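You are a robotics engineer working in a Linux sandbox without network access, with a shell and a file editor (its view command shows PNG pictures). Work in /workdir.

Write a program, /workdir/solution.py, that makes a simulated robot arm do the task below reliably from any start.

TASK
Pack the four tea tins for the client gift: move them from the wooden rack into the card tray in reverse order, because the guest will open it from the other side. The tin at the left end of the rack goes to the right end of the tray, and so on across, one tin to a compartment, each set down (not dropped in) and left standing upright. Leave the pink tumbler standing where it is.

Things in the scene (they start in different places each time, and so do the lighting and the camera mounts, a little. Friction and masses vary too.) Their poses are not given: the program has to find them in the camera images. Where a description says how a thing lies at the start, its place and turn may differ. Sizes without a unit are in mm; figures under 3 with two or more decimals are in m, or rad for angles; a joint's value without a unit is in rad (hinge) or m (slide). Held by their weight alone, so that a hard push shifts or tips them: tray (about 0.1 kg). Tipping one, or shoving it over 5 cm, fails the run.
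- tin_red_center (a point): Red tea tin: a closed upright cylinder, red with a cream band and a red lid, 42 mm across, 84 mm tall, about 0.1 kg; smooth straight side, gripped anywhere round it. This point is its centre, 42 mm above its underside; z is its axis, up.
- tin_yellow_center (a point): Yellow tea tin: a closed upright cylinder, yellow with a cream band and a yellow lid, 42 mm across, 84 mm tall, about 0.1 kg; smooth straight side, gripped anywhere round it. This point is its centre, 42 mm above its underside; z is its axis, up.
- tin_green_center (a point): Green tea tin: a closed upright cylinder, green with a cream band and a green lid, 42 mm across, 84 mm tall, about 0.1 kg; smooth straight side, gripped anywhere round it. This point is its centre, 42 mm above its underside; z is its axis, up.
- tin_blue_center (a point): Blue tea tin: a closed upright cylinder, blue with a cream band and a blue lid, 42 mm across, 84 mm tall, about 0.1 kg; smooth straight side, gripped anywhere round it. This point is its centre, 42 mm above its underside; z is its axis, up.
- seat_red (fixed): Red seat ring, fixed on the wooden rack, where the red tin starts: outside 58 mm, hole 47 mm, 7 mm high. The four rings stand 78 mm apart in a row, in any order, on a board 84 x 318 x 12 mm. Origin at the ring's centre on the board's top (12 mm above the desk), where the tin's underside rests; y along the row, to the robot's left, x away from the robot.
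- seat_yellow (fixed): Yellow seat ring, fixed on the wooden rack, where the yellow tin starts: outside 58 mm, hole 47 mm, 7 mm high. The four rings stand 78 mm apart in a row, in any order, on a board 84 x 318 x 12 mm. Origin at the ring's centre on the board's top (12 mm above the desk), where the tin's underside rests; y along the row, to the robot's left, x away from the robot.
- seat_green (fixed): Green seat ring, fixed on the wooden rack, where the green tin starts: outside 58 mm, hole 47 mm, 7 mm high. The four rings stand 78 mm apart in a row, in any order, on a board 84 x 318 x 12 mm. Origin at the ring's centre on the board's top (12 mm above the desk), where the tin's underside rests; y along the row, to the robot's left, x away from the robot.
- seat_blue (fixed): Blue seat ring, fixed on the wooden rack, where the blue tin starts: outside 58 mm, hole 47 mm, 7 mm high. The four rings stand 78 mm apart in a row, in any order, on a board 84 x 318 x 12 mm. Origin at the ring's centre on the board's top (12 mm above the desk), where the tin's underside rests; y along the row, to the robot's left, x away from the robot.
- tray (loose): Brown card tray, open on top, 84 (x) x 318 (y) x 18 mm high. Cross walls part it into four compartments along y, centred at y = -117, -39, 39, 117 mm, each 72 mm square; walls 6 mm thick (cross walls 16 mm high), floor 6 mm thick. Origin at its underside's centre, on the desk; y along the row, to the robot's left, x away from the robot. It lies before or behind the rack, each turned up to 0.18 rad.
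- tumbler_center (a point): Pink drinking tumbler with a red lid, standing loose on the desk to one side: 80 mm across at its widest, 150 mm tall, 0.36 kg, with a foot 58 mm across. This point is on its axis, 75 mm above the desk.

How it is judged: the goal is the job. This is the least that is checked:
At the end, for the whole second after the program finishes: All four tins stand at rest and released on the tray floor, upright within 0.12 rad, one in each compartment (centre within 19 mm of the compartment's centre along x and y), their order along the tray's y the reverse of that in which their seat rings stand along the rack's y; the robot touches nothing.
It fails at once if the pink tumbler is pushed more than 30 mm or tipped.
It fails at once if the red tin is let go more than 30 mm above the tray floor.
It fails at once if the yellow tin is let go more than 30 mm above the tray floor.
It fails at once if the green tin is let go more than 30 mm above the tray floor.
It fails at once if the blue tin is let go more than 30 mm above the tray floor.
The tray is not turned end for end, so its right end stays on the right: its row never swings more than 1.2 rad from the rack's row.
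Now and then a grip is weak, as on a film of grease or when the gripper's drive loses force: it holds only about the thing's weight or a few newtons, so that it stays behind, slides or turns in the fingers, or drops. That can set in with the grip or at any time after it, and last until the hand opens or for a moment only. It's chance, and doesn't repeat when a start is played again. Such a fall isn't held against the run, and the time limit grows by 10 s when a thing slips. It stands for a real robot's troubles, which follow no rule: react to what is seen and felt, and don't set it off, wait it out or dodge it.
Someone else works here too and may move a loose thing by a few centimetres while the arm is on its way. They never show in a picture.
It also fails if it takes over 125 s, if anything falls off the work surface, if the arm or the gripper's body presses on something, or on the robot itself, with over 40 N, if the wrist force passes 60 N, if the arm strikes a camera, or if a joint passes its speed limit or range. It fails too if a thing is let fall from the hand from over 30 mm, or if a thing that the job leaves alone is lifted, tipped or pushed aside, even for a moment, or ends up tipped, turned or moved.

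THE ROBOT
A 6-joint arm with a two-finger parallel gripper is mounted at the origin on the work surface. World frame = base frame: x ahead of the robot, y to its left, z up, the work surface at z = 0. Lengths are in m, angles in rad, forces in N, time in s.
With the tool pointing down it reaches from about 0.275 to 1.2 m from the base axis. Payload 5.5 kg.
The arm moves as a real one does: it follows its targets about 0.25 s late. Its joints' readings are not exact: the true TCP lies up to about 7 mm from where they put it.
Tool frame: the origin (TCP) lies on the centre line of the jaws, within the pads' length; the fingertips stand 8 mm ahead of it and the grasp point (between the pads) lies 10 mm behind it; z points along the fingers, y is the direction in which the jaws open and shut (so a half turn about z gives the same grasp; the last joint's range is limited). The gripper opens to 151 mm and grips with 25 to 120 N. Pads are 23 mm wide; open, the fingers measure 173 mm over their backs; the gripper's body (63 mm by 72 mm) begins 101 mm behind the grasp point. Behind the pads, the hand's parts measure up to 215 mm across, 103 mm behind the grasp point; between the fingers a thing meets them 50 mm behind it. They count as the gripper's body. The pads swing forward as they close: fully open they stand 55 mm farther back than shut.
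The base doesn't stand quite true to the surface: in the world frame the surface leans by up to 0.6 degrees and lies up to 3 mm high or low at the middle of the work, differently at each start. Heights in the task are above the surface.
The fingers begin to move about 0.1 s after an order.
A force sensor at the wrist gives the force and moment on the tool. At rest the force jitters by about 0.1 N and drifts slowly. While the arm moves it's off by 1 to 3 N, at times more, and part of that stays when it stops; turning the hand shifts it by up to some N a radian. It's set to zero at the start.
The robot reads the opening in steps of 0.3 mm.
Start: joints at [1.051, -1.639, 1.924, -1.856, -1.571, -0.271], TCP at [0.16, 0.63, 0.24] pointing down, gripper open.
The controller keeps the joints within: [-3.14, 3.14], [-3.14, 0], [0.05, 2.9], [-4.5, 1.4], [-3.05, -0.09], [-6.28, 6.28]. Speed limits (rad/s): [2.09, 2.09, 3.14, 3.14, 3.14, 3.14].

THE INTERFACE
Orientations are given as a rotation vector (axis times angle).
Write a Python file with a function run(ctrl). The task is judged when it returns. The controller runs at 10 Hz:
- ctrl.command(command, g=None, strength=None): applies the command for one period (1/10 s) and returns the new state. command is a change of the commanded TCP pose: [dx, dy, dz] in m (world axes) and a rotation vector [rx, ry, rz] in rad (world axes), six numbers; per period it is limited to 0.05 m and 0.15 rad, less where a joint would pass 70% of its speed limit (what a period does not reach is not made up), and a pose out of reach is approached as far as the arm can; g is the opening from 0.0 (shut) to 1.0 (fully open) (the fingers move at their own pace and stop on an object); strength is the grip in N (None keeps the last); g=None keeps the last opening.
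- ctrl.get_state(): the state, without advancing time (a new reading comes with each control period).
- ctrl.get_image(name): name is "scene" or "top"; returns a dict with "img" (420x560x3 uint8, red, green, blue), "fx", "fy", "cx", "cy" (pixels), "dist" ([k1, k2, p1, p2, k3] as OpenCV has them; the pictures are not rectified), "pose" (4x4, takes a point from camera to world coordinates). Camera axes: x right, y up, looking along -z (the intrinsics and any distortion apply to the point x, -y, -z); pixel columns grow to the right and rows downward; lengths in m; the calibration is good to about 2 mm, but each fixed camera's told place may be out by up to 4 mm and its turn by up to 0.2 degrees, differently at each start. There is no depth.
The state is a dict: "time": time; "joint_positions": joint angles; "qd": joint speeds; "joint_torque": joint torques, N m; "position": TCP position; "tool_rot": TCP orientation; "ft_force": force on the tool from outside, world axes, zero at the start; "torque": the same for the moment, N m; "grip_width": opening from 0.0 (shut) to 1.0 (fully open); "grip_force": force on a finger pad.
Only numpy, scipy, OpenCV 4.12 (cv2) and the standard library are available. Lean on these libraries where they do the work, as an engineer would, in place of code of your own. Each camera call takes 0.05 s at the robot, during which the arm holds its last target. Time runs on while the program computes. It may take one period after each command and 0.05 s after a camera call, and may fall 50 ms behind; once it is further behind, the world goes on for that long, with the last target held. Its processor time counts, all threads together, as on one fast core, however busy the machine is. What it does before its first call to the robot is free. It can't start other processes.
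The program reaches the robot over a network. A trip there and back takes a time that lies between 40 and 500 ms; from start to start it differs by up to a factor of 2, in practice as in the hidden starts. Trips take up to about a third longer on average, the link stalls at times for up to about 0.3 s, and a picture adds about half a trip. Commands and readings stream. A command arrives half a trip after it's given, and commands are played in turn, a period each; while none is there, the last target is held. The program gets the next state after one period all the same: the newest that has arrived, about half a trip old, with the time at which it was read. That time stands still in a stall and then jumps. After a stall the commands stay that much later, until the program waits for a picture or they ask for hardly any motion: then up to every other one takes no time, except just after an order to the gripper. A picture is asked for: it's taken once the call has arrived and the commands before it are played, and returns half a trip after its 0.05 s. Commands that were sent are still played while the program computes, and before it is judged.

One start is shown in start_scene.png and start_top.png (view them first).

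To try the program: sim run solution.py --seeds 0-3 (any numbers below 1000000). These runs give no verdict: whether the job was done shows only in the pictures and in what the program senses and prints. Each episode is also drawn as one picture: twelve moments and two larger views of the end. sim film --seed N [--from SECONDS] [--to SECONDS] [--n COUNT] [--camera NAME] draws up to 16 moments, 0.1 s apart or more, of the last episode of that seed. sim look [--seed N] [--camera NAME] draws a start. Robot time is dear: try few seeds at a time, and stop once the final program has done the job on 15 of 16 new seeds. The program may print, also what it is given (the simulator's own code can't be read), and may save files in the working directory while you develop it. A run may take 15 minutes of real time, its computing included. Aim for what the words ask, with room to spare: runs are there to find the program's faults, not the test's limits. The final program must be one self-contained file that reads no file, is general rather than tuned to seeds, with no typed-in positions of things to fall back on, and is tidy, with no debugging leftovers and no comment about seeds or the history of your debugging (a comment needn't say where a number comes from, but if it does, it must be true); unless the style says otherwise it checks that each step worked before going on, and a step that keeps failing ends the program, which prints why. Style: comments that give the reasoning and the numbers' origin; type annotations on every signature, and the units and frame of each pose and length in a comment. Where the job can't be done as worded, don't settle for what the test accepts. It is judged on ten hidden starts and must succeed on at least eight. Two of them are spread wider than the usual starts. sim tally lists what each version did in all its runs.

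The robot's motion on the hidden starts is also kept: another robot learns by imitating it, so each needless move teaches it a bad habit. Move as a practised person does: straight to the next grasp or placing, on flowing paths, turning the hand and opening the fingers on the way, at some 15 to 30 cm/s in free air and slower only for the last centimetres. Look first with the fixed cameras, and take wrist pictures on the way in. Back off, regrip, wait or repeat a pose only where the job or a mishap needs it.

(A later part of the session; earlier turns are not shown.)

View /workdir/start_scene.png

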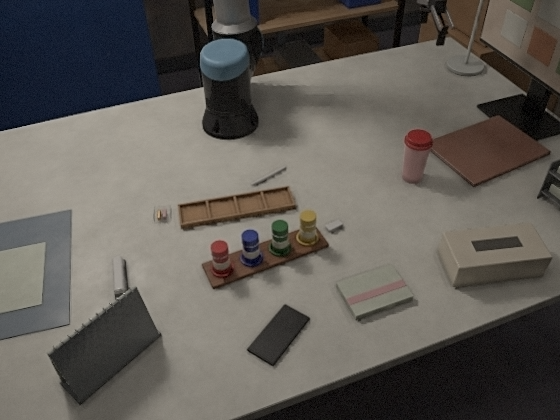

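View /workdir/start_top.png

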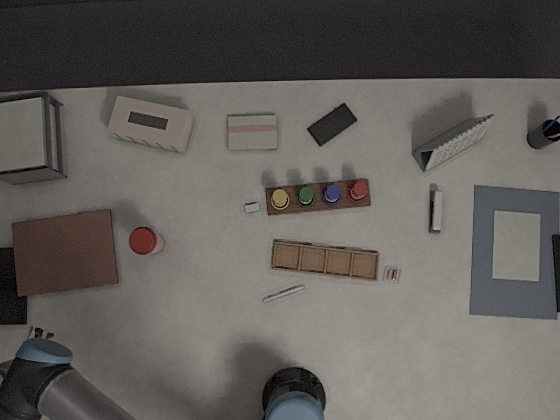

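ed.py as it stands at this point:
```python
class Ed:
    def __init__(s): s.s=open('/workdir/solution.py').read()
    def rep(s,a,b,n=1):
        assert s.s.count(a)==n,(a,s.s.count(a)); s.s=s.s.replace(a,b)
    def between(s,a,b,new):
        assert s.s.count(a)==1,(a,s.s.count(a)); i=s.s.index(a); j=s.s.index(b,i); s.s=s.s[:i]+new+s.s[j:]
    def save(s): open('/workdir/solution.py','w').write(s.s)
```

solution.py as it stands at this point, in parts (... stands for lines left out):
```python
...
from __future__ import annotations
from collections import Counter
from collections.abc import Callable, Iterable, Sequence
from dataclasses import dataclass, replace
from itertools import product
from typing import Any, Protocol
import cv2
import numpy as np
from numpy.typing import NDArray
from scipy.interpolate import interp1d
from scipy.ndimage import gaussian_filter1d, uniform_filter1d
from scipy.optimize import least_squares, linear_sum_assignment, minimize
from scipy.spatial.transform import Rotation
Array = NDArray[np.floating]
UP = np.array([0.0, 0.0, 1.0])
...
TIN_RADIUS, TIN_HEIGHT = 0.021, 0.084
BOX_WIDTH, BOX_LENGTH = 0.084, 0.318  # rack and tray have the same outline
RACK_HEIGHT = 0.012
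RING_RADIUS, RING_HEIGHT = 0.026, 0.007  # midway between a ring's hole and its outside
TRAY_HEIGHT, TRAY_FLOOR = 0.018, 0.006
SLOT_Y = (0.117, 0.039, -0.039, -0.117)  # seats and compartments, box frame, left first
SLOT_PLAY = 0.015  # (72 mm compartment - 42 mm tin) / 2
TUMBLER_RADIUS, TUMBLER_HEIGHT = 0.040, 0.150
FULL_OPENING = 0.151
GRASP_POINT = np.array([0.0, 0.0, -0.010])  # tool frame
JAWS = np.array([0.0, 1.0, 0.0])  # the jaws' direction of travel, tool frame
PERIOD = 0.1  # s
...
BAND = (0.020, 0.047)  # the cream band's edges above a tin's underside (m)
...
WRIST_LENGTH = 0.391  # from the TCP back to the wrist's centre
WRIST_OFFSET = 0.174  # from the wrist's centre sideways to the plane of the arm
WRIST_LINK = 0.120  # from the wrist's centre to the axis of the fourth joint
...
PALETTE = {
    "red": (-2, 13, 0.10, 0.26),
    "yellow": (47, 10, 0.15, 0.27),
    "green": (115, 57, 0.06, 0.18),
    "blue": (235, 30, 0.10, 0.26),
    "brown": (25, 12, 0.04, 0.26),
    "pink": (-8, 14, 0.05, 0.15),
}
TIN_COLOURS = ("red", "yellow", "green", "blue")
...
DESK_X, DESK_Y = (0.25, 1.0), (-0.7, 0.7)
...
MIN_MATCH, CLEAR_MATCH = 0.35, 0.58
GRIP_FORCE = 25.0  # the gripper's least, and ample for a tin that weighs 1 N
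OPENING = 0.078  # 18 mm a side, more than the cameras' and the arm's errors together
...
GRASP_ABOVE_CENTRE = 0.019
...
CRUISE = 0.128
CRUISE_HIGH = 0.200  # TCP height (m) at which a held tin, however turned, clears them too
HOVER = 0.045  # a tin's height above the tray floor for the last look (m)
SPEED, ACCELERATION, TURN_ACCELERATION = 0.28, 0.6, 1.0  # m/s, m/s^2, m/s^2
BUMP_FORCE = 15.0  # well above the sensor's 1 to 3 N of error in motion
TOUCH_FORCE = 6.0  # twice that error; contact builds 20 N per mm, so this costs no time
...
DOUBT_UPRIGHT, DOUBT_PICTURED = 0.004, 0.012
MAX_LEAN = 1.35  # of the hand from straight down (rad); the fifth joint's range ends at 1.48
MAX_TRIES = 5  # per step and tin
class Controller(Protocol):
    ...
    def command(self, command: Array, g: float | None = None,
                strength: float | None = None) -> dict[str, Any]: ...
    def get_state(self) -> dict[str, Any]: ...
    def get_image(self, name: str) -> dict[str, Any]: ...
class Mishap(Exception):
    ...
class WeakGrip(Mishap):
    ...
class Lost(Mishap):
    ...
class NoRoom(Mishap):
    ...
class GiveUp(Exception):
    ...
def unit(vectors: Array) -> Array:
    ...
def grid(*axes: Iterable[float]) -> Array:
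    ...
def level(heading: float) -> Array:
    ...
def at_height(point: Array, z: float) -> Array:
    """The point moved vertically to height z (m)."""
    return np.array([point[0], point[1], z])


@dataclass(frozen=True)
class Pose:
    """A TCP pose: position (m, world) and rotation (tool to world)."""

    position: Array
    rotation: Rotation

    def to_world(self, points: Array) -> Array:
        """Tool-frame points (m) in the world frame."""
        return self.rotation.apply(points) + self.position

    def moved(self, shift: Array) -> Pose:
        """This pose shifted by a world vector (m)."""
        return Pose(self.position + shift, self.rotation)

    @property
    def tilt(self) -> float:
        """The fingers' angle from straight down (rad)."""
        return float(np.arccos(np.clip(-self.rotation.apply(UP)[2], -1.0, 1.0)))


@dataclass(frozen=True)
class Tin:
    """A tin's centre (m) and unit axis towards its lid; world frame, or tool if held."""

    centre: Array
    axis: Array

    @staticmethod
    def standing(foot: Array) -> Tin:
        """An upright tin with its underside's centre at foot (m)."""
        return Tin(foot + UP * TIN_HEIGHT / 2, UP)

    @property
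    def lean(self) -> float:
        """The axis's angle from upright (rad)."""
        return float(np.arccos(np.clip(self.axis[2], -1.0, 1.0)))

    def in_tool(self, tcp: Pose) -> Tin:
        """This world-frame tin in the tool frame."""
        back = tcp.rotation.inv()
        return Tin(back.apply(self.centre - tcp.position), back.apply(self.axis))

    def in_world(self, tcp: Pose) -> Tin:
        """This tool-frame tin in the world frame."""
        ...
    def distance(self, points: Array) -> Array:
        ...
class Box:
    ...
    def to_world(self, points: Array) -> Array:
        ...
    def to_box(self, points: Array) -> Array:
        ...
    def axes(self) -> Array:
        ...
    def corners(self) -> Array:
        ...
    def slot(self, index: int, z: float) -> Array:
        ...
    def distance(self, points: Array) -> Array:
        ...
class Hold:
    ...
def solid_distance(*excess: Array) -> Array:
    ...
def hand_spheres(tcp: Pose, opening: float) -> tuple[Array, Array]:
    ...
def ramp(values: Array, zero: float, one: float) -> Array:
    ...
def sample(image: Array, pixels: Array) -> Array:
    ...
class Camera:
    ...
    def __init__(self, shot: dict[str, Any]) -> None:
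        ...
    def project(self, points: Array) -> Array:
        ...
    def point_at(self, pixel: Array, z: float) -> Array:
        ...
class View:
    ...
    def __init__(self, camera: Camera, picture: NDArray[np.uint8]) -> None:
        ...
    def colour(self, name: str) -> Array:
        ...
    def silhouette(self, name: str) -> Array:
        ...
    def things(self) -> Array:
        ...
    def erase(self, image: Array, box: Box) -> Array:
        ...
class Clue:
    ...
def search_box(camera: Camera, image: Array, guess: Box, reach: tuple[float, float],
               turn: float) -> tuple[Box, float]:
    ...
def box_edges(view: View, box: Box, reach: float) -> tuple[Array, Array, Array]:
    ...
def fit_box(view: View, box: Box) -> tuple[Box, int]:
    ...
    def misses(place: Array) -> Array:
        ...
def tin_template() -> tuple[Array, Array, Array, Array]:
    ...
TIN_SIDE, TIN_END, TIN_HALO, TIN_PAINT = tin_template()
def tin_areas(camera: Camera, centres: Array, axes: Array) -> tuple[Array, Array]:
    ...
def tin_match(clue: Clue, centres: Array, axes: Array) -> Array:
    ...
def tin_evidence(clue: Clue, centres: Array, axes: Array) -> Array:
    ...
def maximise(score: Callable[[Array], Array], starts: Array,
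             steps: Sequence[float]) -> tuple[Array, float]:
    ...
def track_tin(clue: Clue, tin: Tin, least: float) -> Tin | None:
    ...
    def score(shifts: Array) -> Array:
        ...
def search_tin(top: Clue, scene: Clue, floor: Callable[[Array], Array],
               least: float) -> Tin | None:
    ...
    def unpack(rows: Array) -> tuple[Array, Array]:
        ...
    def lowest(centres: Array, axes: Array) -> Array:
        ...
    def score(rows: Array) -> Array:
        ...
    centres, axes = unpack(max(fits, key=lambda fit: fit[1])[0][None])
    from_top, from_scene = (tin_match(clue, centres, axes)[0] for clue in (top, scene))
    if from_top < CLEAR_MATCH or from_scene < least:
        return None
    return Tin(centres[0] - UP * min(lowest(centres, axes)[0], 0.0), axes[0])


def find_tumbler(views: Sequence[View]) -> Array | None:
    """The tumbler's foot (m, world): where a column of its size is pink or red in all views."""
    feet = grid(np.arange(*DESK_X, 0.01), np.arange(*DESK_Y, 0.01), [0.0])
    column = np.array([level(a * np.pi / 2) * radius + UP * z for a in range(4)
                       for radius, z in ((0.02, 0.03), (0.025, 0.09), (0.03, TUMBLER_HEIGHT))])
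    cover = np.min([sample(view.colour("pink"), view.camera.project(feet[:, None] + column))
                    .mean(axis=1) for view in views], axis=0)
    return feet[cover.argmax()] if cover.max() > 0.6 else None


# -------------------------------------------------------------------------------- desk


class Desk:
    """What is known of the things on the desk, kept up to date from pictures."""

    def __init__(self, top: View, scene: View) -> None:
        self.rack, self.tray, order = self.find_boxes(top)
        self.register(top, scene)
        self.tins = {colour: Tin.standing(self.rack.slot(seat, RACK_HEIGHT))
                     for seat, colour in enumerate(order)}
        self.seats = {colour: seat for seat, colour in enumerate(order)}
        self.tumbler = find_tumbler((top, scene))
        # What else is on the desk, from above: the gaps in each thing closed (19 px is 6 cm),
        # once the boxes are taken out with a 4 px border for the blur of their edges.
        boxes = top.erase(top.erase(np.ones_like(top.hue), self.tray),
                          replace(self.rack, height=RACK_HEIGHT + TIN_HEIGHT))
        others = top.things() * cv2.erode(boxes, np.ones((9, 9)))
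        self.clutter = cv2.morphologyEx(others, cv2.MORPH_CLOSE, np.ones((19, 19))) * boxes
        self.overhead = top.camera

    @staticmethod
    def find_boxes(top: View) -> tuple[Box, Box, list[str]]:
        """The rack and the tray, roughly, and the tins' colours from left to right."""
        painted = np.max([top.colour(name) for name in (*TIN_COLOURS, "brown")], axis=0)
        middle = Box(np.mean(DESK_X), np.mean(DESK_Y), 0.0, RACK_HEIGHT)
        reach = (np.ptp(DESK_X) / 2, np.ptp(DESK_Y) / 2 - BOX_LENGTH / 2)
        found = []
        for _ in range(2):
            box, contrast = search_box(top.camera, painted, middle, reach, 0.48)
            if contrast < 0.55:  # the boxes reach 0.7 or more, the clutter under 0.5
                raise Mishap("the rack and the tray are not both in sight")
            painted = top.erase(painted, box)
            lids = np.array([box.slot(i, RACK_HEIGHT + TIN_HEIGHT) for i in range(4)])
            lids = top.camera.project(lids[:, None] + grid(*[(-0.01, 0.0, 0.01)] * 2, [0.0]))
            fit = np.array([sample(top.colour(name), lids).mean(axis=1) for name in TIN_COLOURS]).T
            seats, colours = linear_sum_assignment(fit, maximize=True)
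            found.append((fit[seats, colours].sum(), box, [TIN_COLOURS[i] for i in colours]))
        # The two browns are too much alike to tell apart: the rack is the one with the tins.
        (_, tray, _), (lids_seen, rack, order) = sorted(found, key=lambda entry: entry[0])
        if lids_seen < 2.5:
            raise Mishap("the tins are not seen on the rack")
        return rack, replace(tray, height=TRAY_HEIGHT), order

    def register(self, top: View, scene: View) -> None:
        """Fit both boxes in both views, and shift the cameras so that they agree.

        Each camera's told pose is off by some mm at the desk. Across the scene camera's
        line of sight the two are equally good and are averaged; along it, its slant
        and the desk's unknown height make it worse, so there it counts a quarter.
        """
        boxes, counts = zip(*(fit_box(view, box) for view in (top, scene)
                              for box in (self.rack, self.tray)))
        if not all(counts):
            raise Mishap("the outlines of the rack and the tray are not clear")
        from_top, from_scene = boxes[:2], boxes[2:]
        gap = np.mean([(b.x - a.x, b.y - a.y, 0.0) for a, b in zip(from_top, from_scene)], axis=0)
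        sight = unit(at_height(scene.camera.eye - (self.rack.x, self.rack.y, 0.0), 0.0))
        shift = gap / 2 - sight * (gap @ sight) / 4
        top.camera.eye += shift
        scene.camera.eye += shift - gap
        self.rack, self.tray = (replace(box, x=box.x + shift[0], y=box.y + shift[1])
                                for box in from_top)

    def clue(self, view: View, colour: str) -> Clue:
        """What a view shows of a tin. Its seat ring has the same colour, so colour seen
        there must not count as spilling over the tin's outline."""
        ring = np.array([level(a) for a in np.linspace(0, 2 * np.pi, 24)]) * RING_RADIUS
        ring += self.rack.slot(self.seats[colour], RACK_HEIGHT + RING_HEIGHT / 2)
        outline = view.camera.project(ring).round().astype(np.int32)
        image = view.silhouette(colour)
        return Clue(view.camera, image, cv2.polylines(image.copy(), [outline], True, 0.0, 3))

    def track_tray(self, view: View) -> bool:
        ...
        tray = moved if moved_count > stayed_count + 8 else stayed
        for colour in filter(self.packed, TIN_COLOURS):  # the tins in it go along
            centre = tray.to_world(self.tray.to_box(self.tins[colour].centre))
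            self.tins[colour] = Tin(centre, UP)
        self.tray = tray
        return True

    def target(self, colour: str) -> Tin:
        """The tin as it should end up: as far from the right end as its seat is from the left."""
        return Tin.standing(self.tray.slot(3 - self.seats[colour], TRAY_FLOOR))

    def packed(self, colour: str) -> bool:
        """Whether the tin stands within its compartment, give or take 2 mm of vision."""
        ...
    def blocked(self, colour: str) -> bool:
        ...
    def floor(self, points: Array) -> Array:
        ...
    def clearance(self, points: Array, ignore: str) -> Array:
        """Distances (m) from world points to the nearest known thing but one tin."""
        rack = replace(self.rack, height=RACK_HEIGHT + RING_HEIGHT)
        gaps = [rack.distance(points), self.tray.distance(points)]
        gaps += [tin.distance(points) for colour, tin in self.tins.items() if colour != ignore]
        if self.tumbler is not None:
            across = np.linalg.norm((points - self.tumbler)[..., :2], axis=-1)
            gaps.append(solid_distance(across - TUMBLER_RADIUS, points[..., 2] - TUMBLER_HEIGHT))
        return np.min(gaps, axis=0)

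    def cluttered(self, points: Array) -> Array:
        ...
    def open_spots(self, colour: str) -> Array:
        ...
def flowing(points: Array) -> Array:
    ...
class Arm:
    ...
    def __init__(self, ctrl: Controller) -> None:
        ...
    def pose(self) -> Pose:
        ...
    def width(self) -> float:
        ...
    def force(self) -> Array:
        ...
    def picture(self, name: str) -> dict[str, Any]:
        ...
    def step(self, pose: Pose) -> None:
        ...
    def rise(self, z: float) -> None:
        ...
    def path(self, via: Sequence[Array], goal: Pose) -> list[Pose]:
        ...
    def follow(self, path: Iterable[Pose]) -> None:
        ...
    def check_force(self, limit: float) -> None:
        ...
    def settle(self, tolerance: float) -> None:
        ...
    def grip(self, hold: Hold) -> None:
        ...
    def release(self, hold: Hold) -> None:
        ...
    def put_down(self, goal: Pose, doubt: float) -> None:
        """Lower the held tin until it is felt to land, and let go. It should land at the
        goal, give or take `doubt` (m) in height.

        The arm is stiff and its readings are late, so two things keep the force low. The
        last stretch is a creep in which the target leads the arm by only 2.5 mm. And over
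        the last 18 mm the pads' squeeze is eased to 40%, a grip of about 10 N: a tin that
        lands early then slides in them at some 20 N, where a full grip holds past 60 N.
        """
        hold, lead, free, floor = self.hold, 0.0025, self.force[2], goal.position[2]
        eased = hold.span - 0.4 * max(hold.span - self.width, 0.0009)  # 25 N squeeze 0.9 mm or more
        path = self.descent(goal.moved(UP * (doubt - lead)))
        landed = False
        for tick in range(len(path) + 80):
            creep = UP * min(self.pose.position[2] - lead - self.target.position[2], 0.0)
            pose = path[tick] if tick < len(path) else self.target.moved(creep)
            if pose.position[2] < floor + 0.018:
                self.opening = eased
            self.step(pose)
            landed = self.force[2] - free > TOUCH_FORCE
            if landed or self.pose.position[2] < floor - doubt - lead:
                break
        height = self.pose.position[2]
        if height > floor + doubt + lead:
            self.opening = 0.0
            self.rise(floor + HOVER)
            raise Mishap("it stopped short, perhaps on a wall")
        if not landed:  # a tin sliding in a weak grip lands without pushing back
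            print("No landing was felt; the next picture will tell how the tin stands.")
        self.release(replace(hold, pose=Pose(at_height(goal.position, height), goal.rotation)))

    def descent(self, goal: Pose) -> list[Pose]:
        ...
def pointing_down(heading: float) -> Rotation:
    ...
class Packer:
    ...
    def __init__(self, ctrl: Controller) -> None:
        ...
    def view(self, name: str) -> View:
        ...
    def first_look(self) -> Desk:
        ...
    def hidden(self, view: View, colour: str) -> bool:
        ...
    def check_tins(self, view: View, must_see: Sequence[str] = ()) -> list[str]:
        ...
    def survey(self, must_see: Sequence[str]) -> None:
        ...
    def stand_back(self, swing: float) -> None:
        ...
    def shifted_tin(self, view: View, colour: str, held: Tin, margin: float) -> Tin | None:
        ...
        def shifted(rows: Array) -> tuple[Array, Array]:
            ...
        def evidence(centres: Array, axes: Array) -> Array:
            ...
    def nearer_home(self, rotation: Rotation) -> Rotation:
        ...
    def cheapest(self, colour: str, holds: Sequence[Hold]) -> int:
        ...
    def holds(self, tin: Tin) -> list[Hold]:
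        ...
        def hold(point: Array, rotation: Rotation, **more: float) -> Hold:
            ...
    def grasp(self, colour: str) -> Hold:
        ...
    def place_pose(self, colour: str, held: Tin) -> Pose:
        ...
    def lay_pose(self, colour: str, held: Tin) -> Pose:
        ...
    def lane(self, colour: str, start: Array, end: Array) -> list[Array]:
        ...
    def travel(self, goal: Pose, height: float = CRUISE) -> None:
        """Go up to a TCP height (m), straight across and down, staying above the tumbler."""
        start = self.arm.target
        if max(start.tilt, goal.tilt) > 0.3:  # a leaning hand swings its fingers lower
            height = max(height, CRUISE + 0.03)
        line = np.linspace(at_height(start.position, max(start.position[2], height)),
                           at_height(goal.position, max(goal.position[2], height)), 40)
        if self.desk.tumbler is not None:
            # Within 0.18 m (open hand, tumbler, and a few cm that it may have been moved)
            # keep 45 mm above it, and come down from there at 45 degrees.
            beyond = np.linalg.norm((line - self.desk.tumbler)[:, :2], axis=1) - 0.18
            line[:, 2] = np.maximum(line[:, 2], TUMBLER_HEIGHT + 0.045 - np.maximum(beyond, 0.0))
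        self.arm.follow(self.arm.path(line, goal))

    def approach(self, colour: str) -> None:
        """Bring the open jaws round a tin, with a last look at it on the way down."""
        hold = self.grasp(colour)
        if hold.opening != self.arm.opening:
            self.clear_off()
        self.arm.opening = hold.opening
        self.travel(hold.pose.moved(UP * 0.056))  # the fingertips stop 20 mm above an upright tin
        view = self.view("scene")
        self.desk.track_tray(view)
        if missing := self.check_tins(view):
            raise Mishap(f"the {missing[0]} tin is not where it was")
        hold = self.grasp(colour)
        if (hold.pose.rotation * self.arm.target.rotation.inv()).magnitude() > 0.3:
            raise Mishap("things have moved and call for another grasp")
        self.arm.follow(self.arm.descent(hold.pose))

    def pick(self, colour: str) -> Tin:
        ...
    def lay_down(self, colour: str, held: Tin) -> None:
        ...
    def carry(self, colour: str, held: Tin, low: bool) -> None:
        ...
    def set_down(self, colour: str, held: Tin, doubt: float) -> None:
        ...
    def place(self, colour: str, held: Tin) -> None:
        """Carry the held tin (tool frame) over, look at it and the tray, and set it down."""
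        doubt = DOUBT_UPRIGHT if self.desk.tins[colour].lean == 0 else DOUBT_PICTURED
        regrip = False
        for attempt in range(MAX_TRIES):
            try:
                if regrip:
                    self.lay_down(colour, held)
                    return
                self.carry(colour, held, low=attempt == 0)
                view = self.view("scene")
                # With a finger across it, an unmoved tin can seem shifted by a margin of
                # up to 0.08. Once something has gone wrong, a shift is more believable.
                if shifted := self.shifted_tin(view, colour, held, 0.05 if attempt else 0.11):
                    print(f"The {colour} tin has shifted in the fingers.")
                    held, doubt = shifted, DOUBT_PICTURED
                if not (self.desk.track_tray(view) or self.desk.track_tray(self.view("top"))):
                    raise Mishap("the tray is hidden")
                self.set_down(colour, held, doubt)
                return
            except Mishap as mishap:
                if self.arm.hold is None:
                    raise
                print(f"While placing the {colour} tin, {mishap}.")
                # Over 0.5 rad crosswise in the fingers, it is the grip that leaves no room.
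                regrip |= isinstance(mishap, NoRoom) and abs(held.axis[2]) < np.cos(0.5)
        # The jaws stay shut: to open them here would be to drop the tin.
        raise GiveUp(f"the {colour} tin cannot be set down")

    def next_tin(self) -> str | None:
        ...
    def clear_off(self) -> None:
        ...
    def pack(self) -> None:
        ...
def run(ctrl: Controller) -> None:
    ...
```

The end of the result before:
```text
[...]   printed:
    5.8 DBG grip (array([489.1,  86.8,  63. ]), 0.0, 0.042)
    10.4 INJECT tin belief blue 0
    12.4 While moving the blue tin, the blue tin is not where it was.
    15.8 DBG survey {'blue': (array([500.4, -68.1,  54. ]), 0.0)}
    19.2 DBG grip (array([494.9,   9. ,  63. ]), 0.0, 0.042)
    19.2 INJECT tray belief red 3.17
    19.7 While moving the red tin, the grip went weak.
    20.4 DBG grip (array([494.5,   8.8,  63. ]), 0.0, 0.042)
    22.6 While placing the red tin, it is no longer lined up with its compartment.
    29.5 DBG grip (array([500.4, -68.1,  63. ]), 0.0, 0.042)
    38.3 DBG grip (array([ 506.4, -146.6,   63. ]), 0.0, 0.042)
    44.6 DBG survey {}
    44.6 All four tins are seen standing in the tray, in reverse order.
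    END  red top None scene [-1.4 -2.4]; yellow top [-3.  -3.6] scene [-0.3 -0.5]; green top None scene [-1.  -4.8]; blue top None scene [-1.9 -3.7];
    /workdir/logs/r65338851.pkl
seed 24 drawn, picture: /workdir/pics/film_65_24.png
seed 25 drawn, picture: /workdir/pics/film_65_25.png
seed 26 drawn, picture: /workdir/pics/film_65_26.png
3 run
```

```bash
cd /workdir && cat > t20.py <<'P'
import pickle,glob,os,numpy as np,cv2
from solution import *
for f in sorted(glob.glob('logs/*.pkl'),key=os.path.getmtime):
    log,pics=pickle.load(open(f,'rb'))
    sc=[p for p in pics if p[0]=='scene']; tp=[p for p in pics if p[0]=='top']
    if len(sc)<2: continue
    cs,ct=Camera(sc[0][4]),Camera(tp[0][4])
    try: D=Desk(View(ct,tp[0][4]['img']),View(cs,sc[0][4]['img']))
    except Exception as e: print(f,e); continue
    t0=D.tray; D.track_tray(View(cs,sc[-1][4]['img'])); t1=D.tray
    out=[]
    col=np.array([level(a*np.pi/2)*r+UP*z for a in range(4) for r,z in ((.02,.03),(.025,.09),(.03,.15))])
    feet=D.tumbler+grid(np.arange(-.08,.081,.004),np.arange(-.08,.081,.004),[0])
    for p in (tp[0],tp[-1]):
        v=View(ct,p[4]['img']); c=sample(v.colour('pink'),ct.project(feet[:,None]+col)).mean(axis=1)
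        k=c>c.max()-.05; out.append((feet[k].mean(0)[:2],c.max()))
    print(f[5:],'tray %.0f'%(1e3*np.hypot(t1.x-t0.x,t1.y-t0.y)),'tumbler',((out[1][0]-out[0][0])*1e3).round(),round(float(out[1][1]),2))
P
python3 t20.py
```

```text
Traceback (most recent call last):
  File "/workdir/t20.py", line 4, in <module>
    log,pics=pickle.load(open(f,'rb'))
    ^^^^^^^^
ValueError: too many values to unpack (expected 2)
```

```bash
cd /workdir && sed -i "s/    log,pics=pickle.load(open(f,'rb'))/    d=pickle.load(open(f,'rb'))\n    if len(d)!=2: continue\n    log,pics=d/" t20.py && python3 t20.py
```

```text
r46064508.pkl tray 1 tumbler [1. 0.] 0.98
r46151205.pkl tray 1 tumbler [-1.  0.] 1.0
r46192190.pkl tray 1 tumbler [-1.  0.] 0.99
r46197726.pkl tray 2 tumbler [0. 0.] 0.99
r49157444.pkl tray 1 tumbler [0. 0.] 1.0
r49167347.pkl tray 2 tumbler [0. 0.] 1.0
r49167963.pkl tray 1 tumbler [0. 0.] 1.0
r49171010.pkl tray 1 tumbler [0. 0.] 0.98
r50431402.pkl tray 0 tumbler [0. 0.] 0.99
r50434156.pkl tray 2 tumbler [0. 0.] 0.98
r50441283.pkl tray 1 tumbler [0. 0.] 0.96
r50455013.pkl tray 2 tumbler [0. 0.] 0.98
r51056579.pkl tray 0 tumbler [0. 0.] 0.99
r51097648.pkl tray 1 tumbler [0. 0.] 0.98
r52315574.pkl tray 1 tumbler [-10.  48.] 0.56
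r52364360.pkl tray 1 tumbler [ 1. -0.] 0.97
r52378438.pkl tray 1 tumbler [-0.  0.] 0.96
r52389534.pkl tray 0 tumbler [-0. -0.] 0.99
r52781829.pkl tray 1 tumbler [0. 0.] 0.99
r52825667.pkl tray 0 tumbler [ 1. -1.] 0.98
r53601523.pkl tray 1 tumbler [-0. -6.] 0.02
r53618755.pkl tray 0 tumbler [-0.  1.] 0.99
r53774907.pkl tray 0 tumbler [0. 0.] 0.98
r55481508.pkl tray 1 tumbler [0. 3.] 0.97
r55840254.pkl tray 0 tumbler [ 2. -2.] 1.0
r55847881.pkl tray 1 tumbler [0. 0.] 0.97
r55916793.pkl tray 1 tumbler [0. 0.] 0.98
r55989618.pkl tray 0 tumbler [-0. -1.] 0.99
r56125771.pkl tray 3 tumbler [0. 0.] 0.99
r56397255.pkl tray 1 tumbler [0. 1.] 1.0
r56537720.pkl tray 5 tumbler [5. 5.] 0.02
r59168129.pkl tray 3 tumbler [-1.  1.] 0.99
r59332403.pkl tray 1 tumbler [ 2. -1.] 1.0
r59394451.pkl tray 1 tumbler [-0.  8.] 0.92
r59418202.pkl tray 2 tumbler [ 0. -1.] 0.97
r59698722.pkl tray 1 tumbler [-0. -0.] 0.99
r59759083.pkl tray 2 tumbler [0. 0.] 0.99
r59773982.pkl tray 4 tumbler [0. 0.] 0.99
r60067423.pkl tray 4 tumbler [ 0. -1.] 1.0
r60702406.pkl tray 1 tumbler [-0. -0.] 0.97
r61244109.pkl tray 0 tumbler [-0. -2.] 0.99
r61262313.pkl tray 3 tumbler [-1.  7.] 0.92
r64477827.pkl tray 0 tumbler [ 0. -0.] 0.99
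r64663833.pkl tray 3 tumbler [-0.  2.] 0.96
r64675437.pkl tray 1 tumbler [0. 1.] 0.99
r65309698.pkl tray 2 tumbler [-1. -1.] 0.99
r65338851.pkl tray 0 tumbler [-1.  1.] 0.99
r65346387.pkl tray 3 tumbler [1. 0.] 0.99
```

```bash
cd /workdir && python3 - <<'P'
import pickle,numpy as np,cv2
rows=[]
for n in ('r52315574','r53601523','r56537720'):
    log,pics=pickle.load(open(f'logs/{n}.pkl','rb'))
    sc=[p for p in pics if p[0]=='scene']
    rows.append(np.hstack([sc[0][4]['img'],sc[-1][4]['img']]))
cv2.imwrite('tmp.png',np.vstack(rows)[...,::-1])
P
```

View /workdir/tmp.png

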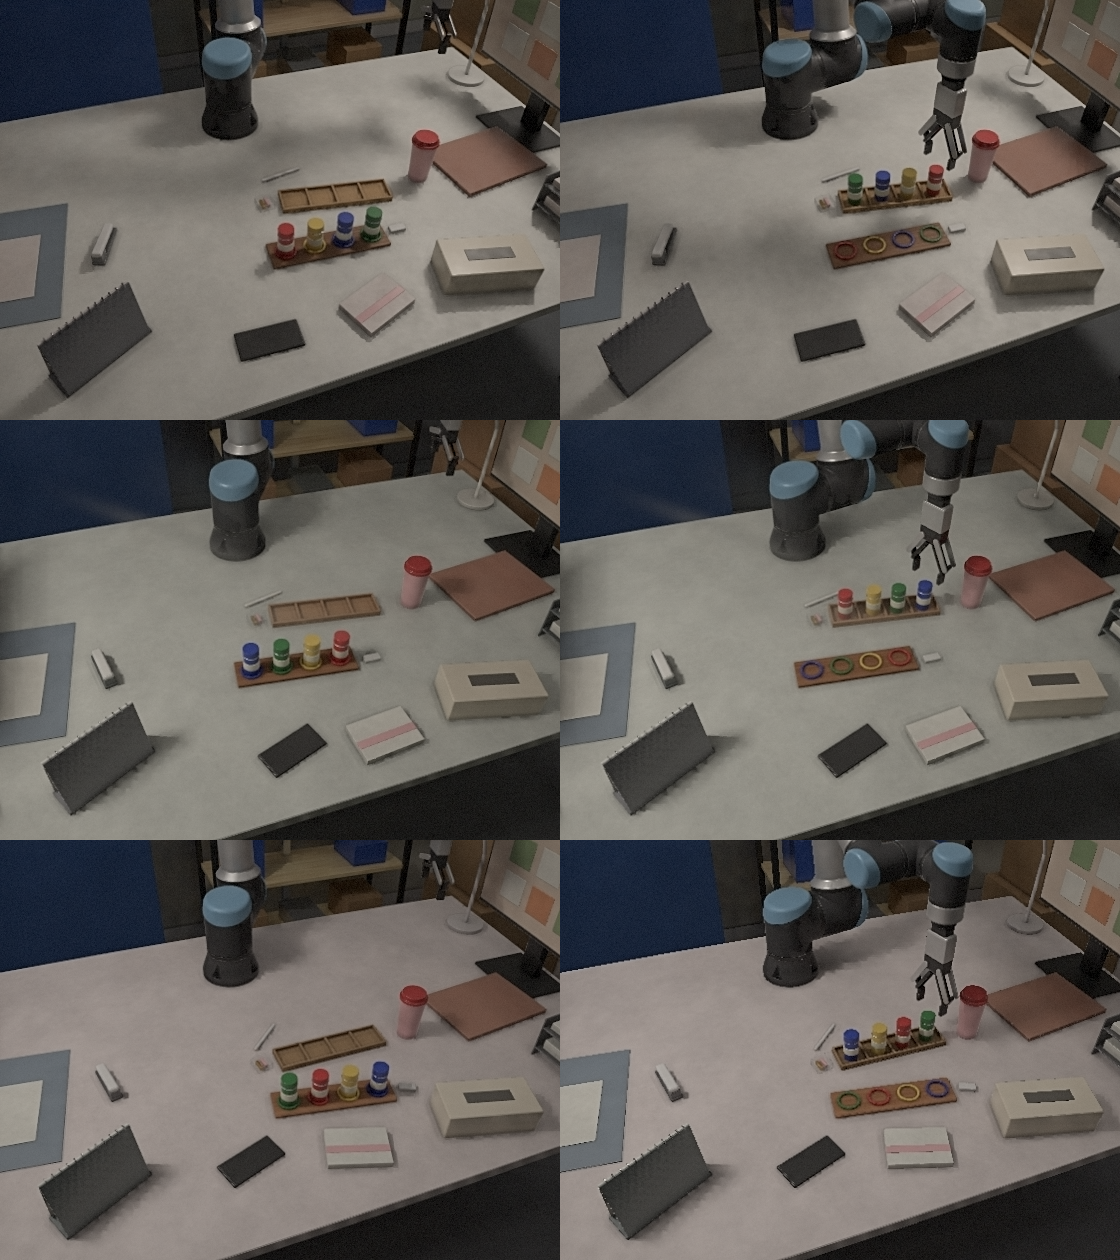

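```bash
cd /workdir && cat > t21.py <<'P'
import pickle,glob,os,numpy as np,cv2
from solution import *
res=[]
for f in sorted(glob.glob('logs/*.pkl'),key=os.path.getmtime):
    d=pickle.load(open(f,'rb'))
    if len(d)!=2: continue
    log,pics=d
    sc=[p for p in pics if p[0]=='scene']; tp=[p for p in pics if p[0]=='top']
    if len(sc)<2: continue
    cs,ct=Camera(sc[0][4]),Camera(tp[0][4])
    D=Desk(View(ct,tp[0][4]['img']),View(cs,sc[0][4]['img']))
    best=(9,)
    for c,g,st in log:
        P=Pose(np.array(st['position']),Rotation.from_rotvec(st['tool_rot']))
        C,R=hand_spheres(P,st['grip_width']*FULL_OPENING)
        across=np.linalg.norm((C-D.tumbler)[:,:2],axis=1)-TUMBLER_RADIUS-R
        k=C[:,2]-R<TUMBLER_HEIGHT+.005
        if k.any(): best=min(best,(across[k].min(),st['time']))
    res.append((round(best[0]*1e3),round(best[1],1),round(1e3*min(np.linalg.norm(b.slot(i,0)-D.tumbler) for b in (D.rack,D.tray) for i in (0,3))),f))
for r in sorted(res)[:14]: print(r)
P
python3 t21.py
```

```text
(1, 42.0, 121, 'logs/r46151205.pkl')
(23, 39.7, 116, 'logs/r65346387.pkl')
(31, 35.0, 121, 'logs/r49167963.pkl')
(32, 25.0, 213, 'logs/r53618755.pkl')
(44, 31.2, 146, 'logs/r59394451.pkl')
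(46, 33.9, 130, 'logs/r61262313.pkl')
(47, 50.4, 130, 'logs/r56537720.pkl')
(52, 54.9, 140, 'logs/r53601523.pkl')
(79, 32.9, 165, 'logs/r52315574.pkl')
(94, 32.6, 187, 'logs/r61244109.pkl')
(105, 45.0, 186, 'logs/r46192190.pkl')
(107, 29.1, 186, 'logs/r49157444.pkl')
(119, 5.9, 146, 'logs/r55481508.pkl')
(122, 10.3, 207, 'logs/r64477827.pkl')
```

```bash
cd /workdir && python3 - <<'P'
from ed import Ed
e=Ed()
e.between('def find_tumbler(','''# -------------------------------------------------------------------------------- desk''','''def tumbler_match(view: View, feet: Array) -> Array:
    """The pink or red share (0 to 1) of a tumbler-sized column on each of (n, 3) feet (m)."""
    column = np.array([level(a * np.pi / 2) * radius + UP * z for a in range(4)
                       for radius, z in ((0.02, 0.015), (0.025, 0.09), (0.03, TUMBLER_HEIGHT))])
    return sample(view.colour("pink"), view.camera.project(feet[:, None] + column)).mean(axis=1)


''')
e.rep('''        self.tumbler = find_tumbler((top, scene))
''','''        feet = grid(np.arange(*DESK_X, 0.01), np.arange(*DESK_Y, 0.01), [0.0])
        match = np.minimum(tumbler_match(top, feet), tumbler_match(scene, feet))
        # Every place (m, world) where the tumbler's foot has been seen, the latest last.
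        self.tumbler_feet = [feet[match.argmax()]] if match.max() > 0.6 else []
''')
e.rep('''    def target(self, colour: str) -> Tin:''','''    def track_tumbler(self, view: View) -> None:
        """Note the tumbler's new place if someone has moved it. One view alone can be
        fooled by other red things, so the old place stays marked too."""
        for last in self.tumbler_feet[-1:]:
            feet = last + grid(*[np.linspace(-0.06, 0.06, 13)] * 2, [0.0])
            match = tumbler_match(view, feet)
            if match.max() > max(0.85, tumbler_match(view, last[None])[0] + 0.15):
                self.tumbler_feet.append(feet[match > match.max() - 0.05].mean(axis=0))

    def target(self, colour: str) -> Tin:''')
e.rep('''        if self.tumbler is not None:
            across = np.linalg.norm((points - self.tumbler)[..., :2], axis=-1)
''','''        for foot in self.tumbler_feet:
            across = np.linalg.norm((points - foot)[..., :2], axis=-1)
''')
e.between('''        if self.desk.tumbler is not None:
''','''        self.arm.follow(self.arm.path(line, goal))''','''        # Within 0.18 m of the tumbler (open hand, tumbler, and a few cm that it may have been
        # moved) keep the TCP 45 mm above it, or 90 mm with a tin hanging 51 mm below the TCP.
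        # Beyond that, come down at 45 degrees.
        above = TUMBLER_HEIGHT + (0.045 if self.arm.hold is None else 0.090)
        for foot in self.desk.tumbler_feet:
            beyond = np.linalg.norm((line - foot)[:, :2], axis=1) - 0.18
            line[:, 2] = np.maximum(line[:, 2], above - np.maximum(beyond, 0.0))
''')
e.rep('''        view = self.view("scene")
        self.desk.track_tray(view)
        if missing''','''        view = self.view("scene")
        self.desk.track_tray(view)
        self.desk.track_tumbler(view)
        if missing''')
e.rep('''                if not (self.desk.track_tray(view) or''','''                self.desk.track_tumbler(view)
                if not (self.desk.track_tray(view) or''')
e.save()
P
cat > t22.py <<'P'
import pickle,glob,os,numpy as np,cv2,time
from solution import *
rng=np.random.default_rng(0); false=[];n=0; errs=[]; m0=[]
for f in sorted(glob.glob('logs/*.pkl'),key=os.path.getmtime):
    d=pickle.load(open(f,'rb'))
    if len(d)!=2: continue
    log,pics=d
    sc=[p for p in pics if p[0]=='scene']; tp=[p for p in pics if p[0]=='top']
    if len(sc)<2: continue
    cs,ct=Camera(sc[0][4]),Camera(tp[0][4])
    T,S=View(ct,tp[0][4]['img']),View(cs,sc[0][4]['img'])
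    D=Desk(T,S); t0=D.tumbler_feet[0]; m0.append((tumbler_match(T,t0[None])[0],tumbler_match(S,t0[None])[0]))
    for p in sc[1:]:
        v=View(cs,p[4]['img']); n+=1
        D.tumbler_feet=[t0]; D.track_tumbler(v)
        if len(D.tumbler_feet)>1: false.append((f,((D.tumbler_feet[1]-t0)*1e3).round()))
        a=rng.uniform(0,6.28); D.tumbler_feet=[t0+level(a)*rng.uniform(.025,.045)]; D.track_tumbler(v)
        errs.append(np.linalg.norm(D.tumbler_feet[-1]-t0)*1e3)
print(n,len(false),false[:20]); print(np.percentile(errs,[50,75,90,95,99]).round()); print(np.min(m0,axis=0),np.median(m0,axis=0))
P
python3 t22.py
```

```text
530 0 []
[ 8. 11. 14. 27. 36.]
[0.9218522 0.9350114] [0.96161014 0.99151003]
```

```bash
cd /workdir && cat > t23.py <<'P'
import pickle,glob,os,numpy as np,cv2,time
from solution import *
seen=set();R=[]
for f in sorted(glob.glob('logs/*.pkl'),key=os.path.getmtime):
    d=pickle.load(open(f,'rb'))
    if len(d)!=2: continue
    log,pics=d
    sc=[p for p in pics if p[0]=='scene']; tp=[p for p in pics if p[0]=='top']
    if len(sc)<2: continue
    cs,ct=Camera(sc[0][4]),Camera(tp[0][4])
    k=tuple(cs.eye.round(4))
    if k in seen: continue
    seen.add(k)
    T,S=View(ct,tp[0][4]['img']),View(cs,sc[0][4]['img'])
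    feet=grid(np.arange(*DESK_X,0.01),np.arange(*DESK_Y,0.01),[0.0])
    a,b=tumbler_match(T,feet),tumbler_match(S,feet); m=np.minimum(a,b); t=feet[m.argmax()]
    far=np.linalg.norm(feet-t,axis=1)>.08
    print(t[:2].round(2),'best %.2f  runner min %.2f mean %.2f top %.2f scene %.2f'%(m.max(),m[far].max(),((a+b)/2)[far].max(),a[far].max(),b[far].max()))
P
python3 t23.py
```

```text
[0.45 0.46] best 0.89  runner min 0.32 mean 0.38 top 0.55 scene 0.69
[0.44 0.41] best 0.91  runner min 0.31 mean 0.42 top 0.54 scene 0.67
[ 0.51 -0.45] best 0.93  runner min 0.42 mean 0.42 top 0.49 scene 0.66
[0.55 0.41] best 0.95  runner min 0.41 mean 0.42 top 0.50 scene 0.67
[0.45 0.46] best 0.95  runner min 0.42 mean 0.45 top 0.51 scene 0.67
[0.51 0.42] best 0.96  runner min 0.45 mean 0.47 top 0.50 scene 0.68
[ 0.44 -0.46] best 0.95  runner min 0.33 mean 0.38 top 0.49 scene 0.67
[0.51 0.43] best 0.93  runner min 0.28 mean 0.35 top 0.46 scene 0.67
[0.47 0.47] best 0.94  runner min 0.36 mean 0.46 top 0.60 scene 0.67
[ 0.47 -0.48] best 0.94  runner min 0.38 mean 0.45 top 0.53 scene 0.67
[0.45 0.41] best 0.94  runner min 0.41 mean 0.46 top 0.56 scene 0.67
[ 0.49 -0.46] best 0.96  runner min 0.34 mean 0.42 top 0.51 scene 0.63
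[ 0.46 -0.42] best 0.88  runner min 0.36 mean 0.43 top 0.55 scene 0.67
[0.48 0.47] best 0.93  runner min 0.37 mean 0.40 top 0.46 scene 0.67
[0.53 0.44] best 0.99  runner min 0.38 mean 0.42 top 0.47 scene 0.67
[ 0.54 -0.4 ] best 0.92  runner min 0.38 mean 0.45 top 0.65 scene 0.59
[ 0.48 -0.47] best 0.95  runner min 0.38 mean 0.41 top 0.48 scene 0.67
[ 0.52 -0.4 ] best 0.90  runner min 0.35 mean 0.38 top 0.50 scene 0.58
[0.49 0.46] best 0.94  runner min 0.38 mean 0.44 top 0.59 scene 0.67
[0.48 0.46] best 0.97  runner min 0.42 mean 0.47 top 0.60 scene 0.67
[0.49 0.41] best 0.97  runner min 0.34 mean 0.37 top 0.43 scene 0.67
[ 0.5  -0.44] best 0.97  runner min 0.39 mean 0.47 top 0.58 scene 0.68
[0.45 0.47] best 0.95  runner min 0.35 mean 0.38 top 0.51 scene 0.67
[ 0.44 -0.41] best 0.90  runner min 0.44 mean 0.46 top 0.53 scene 0.68
[ 0.44 -0.47] best 0.95  runner min 0.38 mean 0.41 top 0.45 scene 0.62
[0.5  0.44] best 0.95  runner min 0.32 mean 0.36 top 0.47 scene 0.67
[ 0.43 -0.39] best 0.95  runner min 0.43 mean 0.48 top 0.59 scene 0.67
```

```bash
cd /workdir && python3 - <<'P'
from ed import Ed
e=Ed()
e.between('''        feet = grid(np.arange(*DESK_X, 0.01), np.arange(*DESK_Y, 0.01), [0.0])
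        match = np.minimum''','''        # What else is on the desk''','''        # Every place (m, world) where the tumbler's foot has been seen, the latest last.
        self.tumbler_feet = [self.find_tumbler(top, scene)]
''')
e.rep('''    def register(self, top: View''','''    @staticmethod
    def find_tumbler(top: View, scene: View) -> Array:
        """The centre (m, world) of the tumbler's foot."""
        feet = grid(np.arange(*DESK_X, 0.01), np.arange(*DESK_Y, 0.01), [0.0])
        # The tumbler matches to about 0.9 and other things to 0.7 at most, so with squares
        # one clear view is enough, should the arm be in the way of the other.
        match = tumbler_match(top, feet)**2 + tumbler_match(scene, feet)**2
        if match.max() < 0.7:
            raise Mishap("the tumbler is not in sight")
        return feet[match.argmax()]

    def register(self, top: View''')
e.between('''        for last in self.tumbler_feet[-1:]:''','''    def target(''','''        last = self.tumbler_feet[-1]
        feet = last + grid(*[np.linspace(-0.06, 0.06, 13)] * 2, [0.0])
        match = tumbler_match(view, feet)
        if match.max() > max(0.85, tumbler_match(view, last[None])[0] + 0.15):
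            self.tumbler_feet.append(feet[match > match.max() - 0.05].mean(axis=0))

''')
e.rep('''        eased = hold.span - 0.4 * max(hold.span - self.width, 0.0009)  # 25 N squeeze 0.9 mm or more
''','''        squeeze = max(hold.span - self.width, 0.0009)  # at 25 N it reads 0.9 mm or more
        eased = hold.span - 0.4 * squeeze
''')
e.save()
P
python3 t22.py
python3 - <<'P'
import ast,re
s=open('/workdir/solution.py').read(); t=ast.parse(s)
for n in ast.walk(t):
    if isinstance(n,ast.FunctionDef):
        a=n.args; miss=[x.arg for x in a.args+a.kwonlyargs+[y for y in (a.vararg,a.kwarg) if y] if x.annotation is None and x.arg!='self']
        if miss or n.returns is None: print('ann',n.name,miss)
        if not ast.get_docstring(n): print('nodoc',n.name,n.lineno)
names=[x.id for n in t.body if isinstance(n,ast.Assign) for tt in n.targets for x in ast.walk(tt) if isinstance(x,ast.Name)]
names+=[n.name for n in ast.walk(t) if isinstance(n,(ast.FunctionDef,ast.ClassDef))]
names+=[a.asname or a.name for n in t.body if isinstance(n,(ast.Import,ast.ImportFrom)) for a in n.names]
print([n for n in set(names) if len(re.findall(r'\b'+n+r'\b',s))<2])
print([i+1 for i,l in enumerate(s.splitlines()) if len(l)>100], re.findall(r'(?i)seed|debug|DBG',s))
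P
```

```text
530 0 []
[ 7.  9. 12. 26. 35.]
[0.909149   0.96767527] [0.9523394 0.998091 ]
nodoc command 98
nodoc get_state 101
nodoc get_image 103
nodoc __init__ 300
nodoc __init__ 328
nodoc __init__ 619
nodoc __init__ 801
nodoc __init__ 981
['run', 'annotations']
[] []
```

```bash
cd /workdir && cat > t24.py <<'P'
import pickle,glob,os,numpy as np,cv2,time
from solution import *
from collections import Counter
seen=set();S=[]
for f in sorted(glob.glob('logs/*.pkl'),key=os.path.getmtime):
    d=pickle.load(open(f,'rb'))
    if len(d)!=2: continue
    log,pics=d
    sc=[p for p in pics if p[0]=='scene']; tp=[p for p in pics if p[0]=='top']
    if len(sc)<2: continue
    k=tuple(np.array(sc[0][4]['pose'])[:3,3].round(4))
    if k in seen: continue
    seen.add(k); S.append((tp[0][4],sc[0][4]))
def mk(a,b,fn):
    a,b=(dict(x,img=np.clip(fn(x['img'].astype(float)),0,255).astype(np.uint8)) for x in (a,b))
    T,V=View(Camera(a),a['img']),View(Camera(b),b['img']); D=Desk(T,V)
    m=min(float(tin_match(D.clue(V,c),t.centre[None],t.axis[None])[0]) for c,t in D.tins.items())
    return D,m
rng=np.random.default_rng(0)
base=[mk(a,b,lambda x:x)[0] for a,b in S]
for name,fn in dict(same=lambda x:x,dark=lambda x:x*.55+rng.normal(0,2,x.shape),bright=lambda x:x*1.55,warm=lambda x:x*(1.15,1,.8),cool=lambda x:x*(.85,1,1.2),
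    gam=lambda x:255*(x/255)**.75,gam2=lambda x:255*(x/255)**1.3,noise=lambda x:x+rng.normal(0,5,x.shape),pale=lambda x:.75*x+.25*x.mean(2,keepdims=True)).items():
    C=Counter();E=[];M=[]
    for (a,b),B in zip(S,base):
        try:
            D,m=mk(a,b,fn); C['ok' if D.seats==B.seats else 'order']+=1; M.append(m)
            E.append([max(np.linalg.norm(p.slot(i,0)-q.slot(i,0)) for i in (0,3) for p,q in ((D.rack,B.rack),(D.tray,B.tray)))*1e3,1e3*np.linalg.norm(D.tumbler_feet[0]-B.tumbler_feet[0])])
        except Mishap as e: C[str(e)]+=1
    print(name,dict(C),np.max(E,axis=0).round(1),round(min(M),2))
P
python3 t24.py
```

```text
same {'ok': 27} [0. 0.] 0.64
dark {'ok': 27} [ 1.6 14.1] 0.56
bright {'ok': 27} [ 0.3 10. ] 0.64
warm {'ok': 27} [0.2 0. ] 0.64
cool {'ok': 27} [ 0.3 14.1] 0.64
gam {'ok': 25, 'the outlines of the rack and the tray are not clear': 1, 'the rack and the tray are not both in sight': 1} [ 1.2 10. ] 0.41
gam2 {'ok': 27} [ 0.9 10. ] 0.58
noise {'ok': 19, 'the outlines of the rack and the tray are not clear': 8} [ 1.5 14.1] 0.54
pale {'ok': 25, 'the outlines of the rack and the tray are not clear': 1, 'the rack and the tray are not both in sight': 1} [ 1.1 10. ] 0.4
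```

```bash
cd /workdir && cat > t25.py <<'P'
exec(open('t24.py').read().split('rng=')[0])
import solution as so
L=[]
_sb=so.search_box; _fb=so.fit_box
def sb(*a): r=_sb(*a); L.append(round(r[1],2)); return r
def fb(*a): r=_fb(*a); L.append(r[1]); return r
so.search_box=sb; so.fit_box=fb
for i,(a,b) in enumerate(S):
    o=[]
    for fn in (lambda x:x, lambda x:.75*x+.25*x.mean(2,keepdims=True), lambda x:x+np.random.normal(0,5,x.shape)):
        L.clear()
        try: mk(a,b,fn)
        except Mishap: pass
        o.append(list(L))
    print(i,*o)
P
python3 t25.py
```

```text
0 [0.85, 0.81, 105, 114, 85, 114] [0.81, 0.79, 108, 109, 69, 109] [0.84, 0.79, 62, 88, 45, 86]
1 [0.88, 0.81, 102, 114, 72, 106] [0.85, 0.77, 99, 109, 59, 106] [0.87, 0.76, 67, 95, 0, 86]
2 [0.89, 0.82, 109, 114, 84, 113] [0.87, 0.8, 108, 110, 68, 97] [0.84, 0.79, 93, 84, 77, 94]
3 [0.87, 0.79, 94, 108, 69, 114] [0.77, 0.73, 92, 103, 65, 66] [0.81, 0.73, 0, 59, 63, 80]
4 [0.87, 0.83, 90, 114, 74, 114] [0.82, 0.76, 80, 110, 61, 114] [0.83, 0.79, 53, 82, 54, 67]
5 [0.89, 0.8, 92, 114, 78, 107] [0.82, 0.73, 74, 111, 68, 90] [0.81, 0.76, 46, 54, 55, 63]
6 [0.86, 0.78, 114, 112, 83, 114] [0.73, 0.69, 107, 78, 73, 101] [0.76, 0.75, 70, 0, 56, 56]
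7 [0.85, 0.8, 107, 112, 81, 111] [0.79, 0.75, 104, 82, 62, 74] [0.79, 0.78, 91, 57, 48, 45]
8 [0.84, 0.79, 107, 113, 64, 109] [0.82, 0.73, 103, 100, 58, 0] [0.81, 0.76, 66, 83, 0, 50]
9 [0.88, 0.81, 91, 114, 68, 114] [0.77, 0.73, 86, 104, 59, 110] [0.81, 0.77, 68, 70, 51, 85]
10 [0.86, 0.8, 95, 114, 81, 101] [0.83, 0.77, 93, 108, 68, 55] [0.85, 0.78, 75, 93, 67, 61]
11 [0.87, 0.77, 103, 113, 78, 105] [0.78, 0.68, 95, 96, 58, 69] [0.79, 0.74, 60, 51, 45, 47]
12 [0.81, 0.81, 106, 106, 82, 113] [0.79, 0.79, 106, 102, 68, 92] [0.8, 0.79, 81, 73, 70, 87]
13 [0.88, 0.75, 94, 114, 77, 106] [0.73, 0.61, 68, 101, 66, 103] [0.81, 0.71, 51, 72, 73, 87]
14 [0.88, 0.8, 86, 109, 85, 114] [0.82, 0.77, 83, 108, 81, 110] [0.83, 0.78, 75, 63, 81, 89]
15 [0.86, 0.76, 103, 113, 83, 114] [0.68, 0.62, 75, 99, 71, 98] [0.78, 0.71, 45, 55, 62, 86]
16 [0.86, 0.78, 90, 104, 60, 111] [0.8, 0.72, 80, 107, 57, 59] [0.8, 0.75, 59, 67, 51, 69]
17 [0.87, 0.75, 98, 113, 78, 114] [0.68, 0.63, 78, 80, 65, 111] [0.77, 0.71, 0, 50, 52, 56]
18 [0.85, 0.77, 99, 109, 69, 101] [0.73, 0.72, 95, 90, 55, 70] [0.77, 0.74, 49, 50, 0, 45]
19 [0.84, 0.78, 91, 105, 80, 110] [0.74, 0.74, 85, 95, 62, 100] [0.8, 0.75, 0, 65, 53, 77]
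20 [0.87, 0.75, 88, 113, 83, 110] [0.67, 0.65, 81, 93, 75, 104] [0.77, 0.73, 56, 51, 70, 72]
21 [0.88, 0.77, 82, 112, 62, 113] [0.79, 0.71, 79, 109, 58, 74] [0.82, 0.74, 0, 66, 0, 68]
22 [0.73, 0.7, 105, 112, 84, 114] [0.61, 0.53] [0.7, 0.64, 48, 57, 71, 96]
23 [0.84, 0.8, 108, 107, 78, 114] [0.77, 0.74, 105, 110, 64, 102] [0.79, 0.77, 72, 74, 68, 92]
24 [0.87, 0.8, 94, 113, 79, 114] [0.83, 0.76, 91, 105, 74, 112] [0.84, 0.78, 76, 81, 68, 101]
25 [0.85, 0.81, 111, 114, 75, 111] [0.81, 0.73, 98, 91, 61, 99] [0.8, 0.75, 56, 59, 57, 90]
26 [0.83, 0.71, 91, 110, 84, 114] [0.66, 0.59, 54, 93, 80, 94] [0.76, 0.68, 0, 63, 71, 73]
```

```bash
cd /workdir && python3 - <<'P'
from ed import Ed
e=Ed()
e.between('''        boxes, counts = zip(*(fit_box(view, box)''','''    def clue(self''','''        fits = [fit_box(view, box) for box in (self.rack, self.tray) for view in (top, scene)]
        places = np.array([(box.x, box.y, box.yaw) for box, _ in fits]).reshape(2, 2, 3)
        clear = np.array([count > 0 for _, count in fits]).reshape(2, 2)  # by box, then view
        both = clear.all(axis=1)
        if not (both.any() and clear.any(axis=1).all()):
            raise Mishap("the outlines of the rack and the tray are not clear")
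        gap = np.mean(places[both, 1] - places[both, 0], axis=0) * (1, 1, 0)
        sight = unit(at_height(scene.camera.eye - (self.rack.x, self.rack.y, 0.0), 0.0))
        shift = gap / 2 - sight * (gap @ sight) / 4
        top.camera.eye += shift
        scene.camera.eye += shift - gap
        rack, tray = np.where(clear[:, :1], places[:, 0], places[:, 1] - gap) + shift
        self.rack, self.tray = Box(*rack, RACK_HEIGHT), Box(*tray, TRAY_HEIGHT)

''')
e.rep("if contrast < 0.55:  # the boxes reach 0.7 or more, the clutter under 0.5","if contrast < 0.5:  # the boxes reach 0.7 or more, the clutter stays below")
e.save()
P
python3 t24.py
python3 - <<'P'
import sys; sys.path.insert(0,'/workdir')
import os; os.chdir('/workdir')
exec(open('t24.py').read().split('rng=')[0])
import sol_dbg_backup as old
w=0
for a,b in S:
    D,_=mk(a,b,lambda x:x); O=old.Desk(old.View(old.Camera(a),a['img']),old.View(old.Camera(b),b['img']))
    w=max(w,*[np.linalg.norm(p.slot(i,0)-q.slot(i,0)) for i in (0,3) for p,q in ((D.rack,O.rack),(D.tray,O.tray))])
print('max diff to previous',w)
P
```

```text
same {'ok': 27} [0. 0.] 0.64
dark {'ok': 27} [ 1.6 14.1] 0.56
bright {'ok': 27} [ 0.3 10. ] 0.64
warm {'ok': 27} [0.2 0. ] 0.64
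cool {'ok': 27} [ 0.3 14.1] 0.64
gam {'ok': 27} [ 1.2 10. ] 0.41
gam2 {'ok': 27} [ 0.9 10. ] 0.58
noise {'ok': 25, 'the outlines of the rack and the tray are not clear': 2} [ 8.1 14.1] 0.54
pale {'ok': 27} [ 1.1 10. ] 0.4
max diff to previous 0
```

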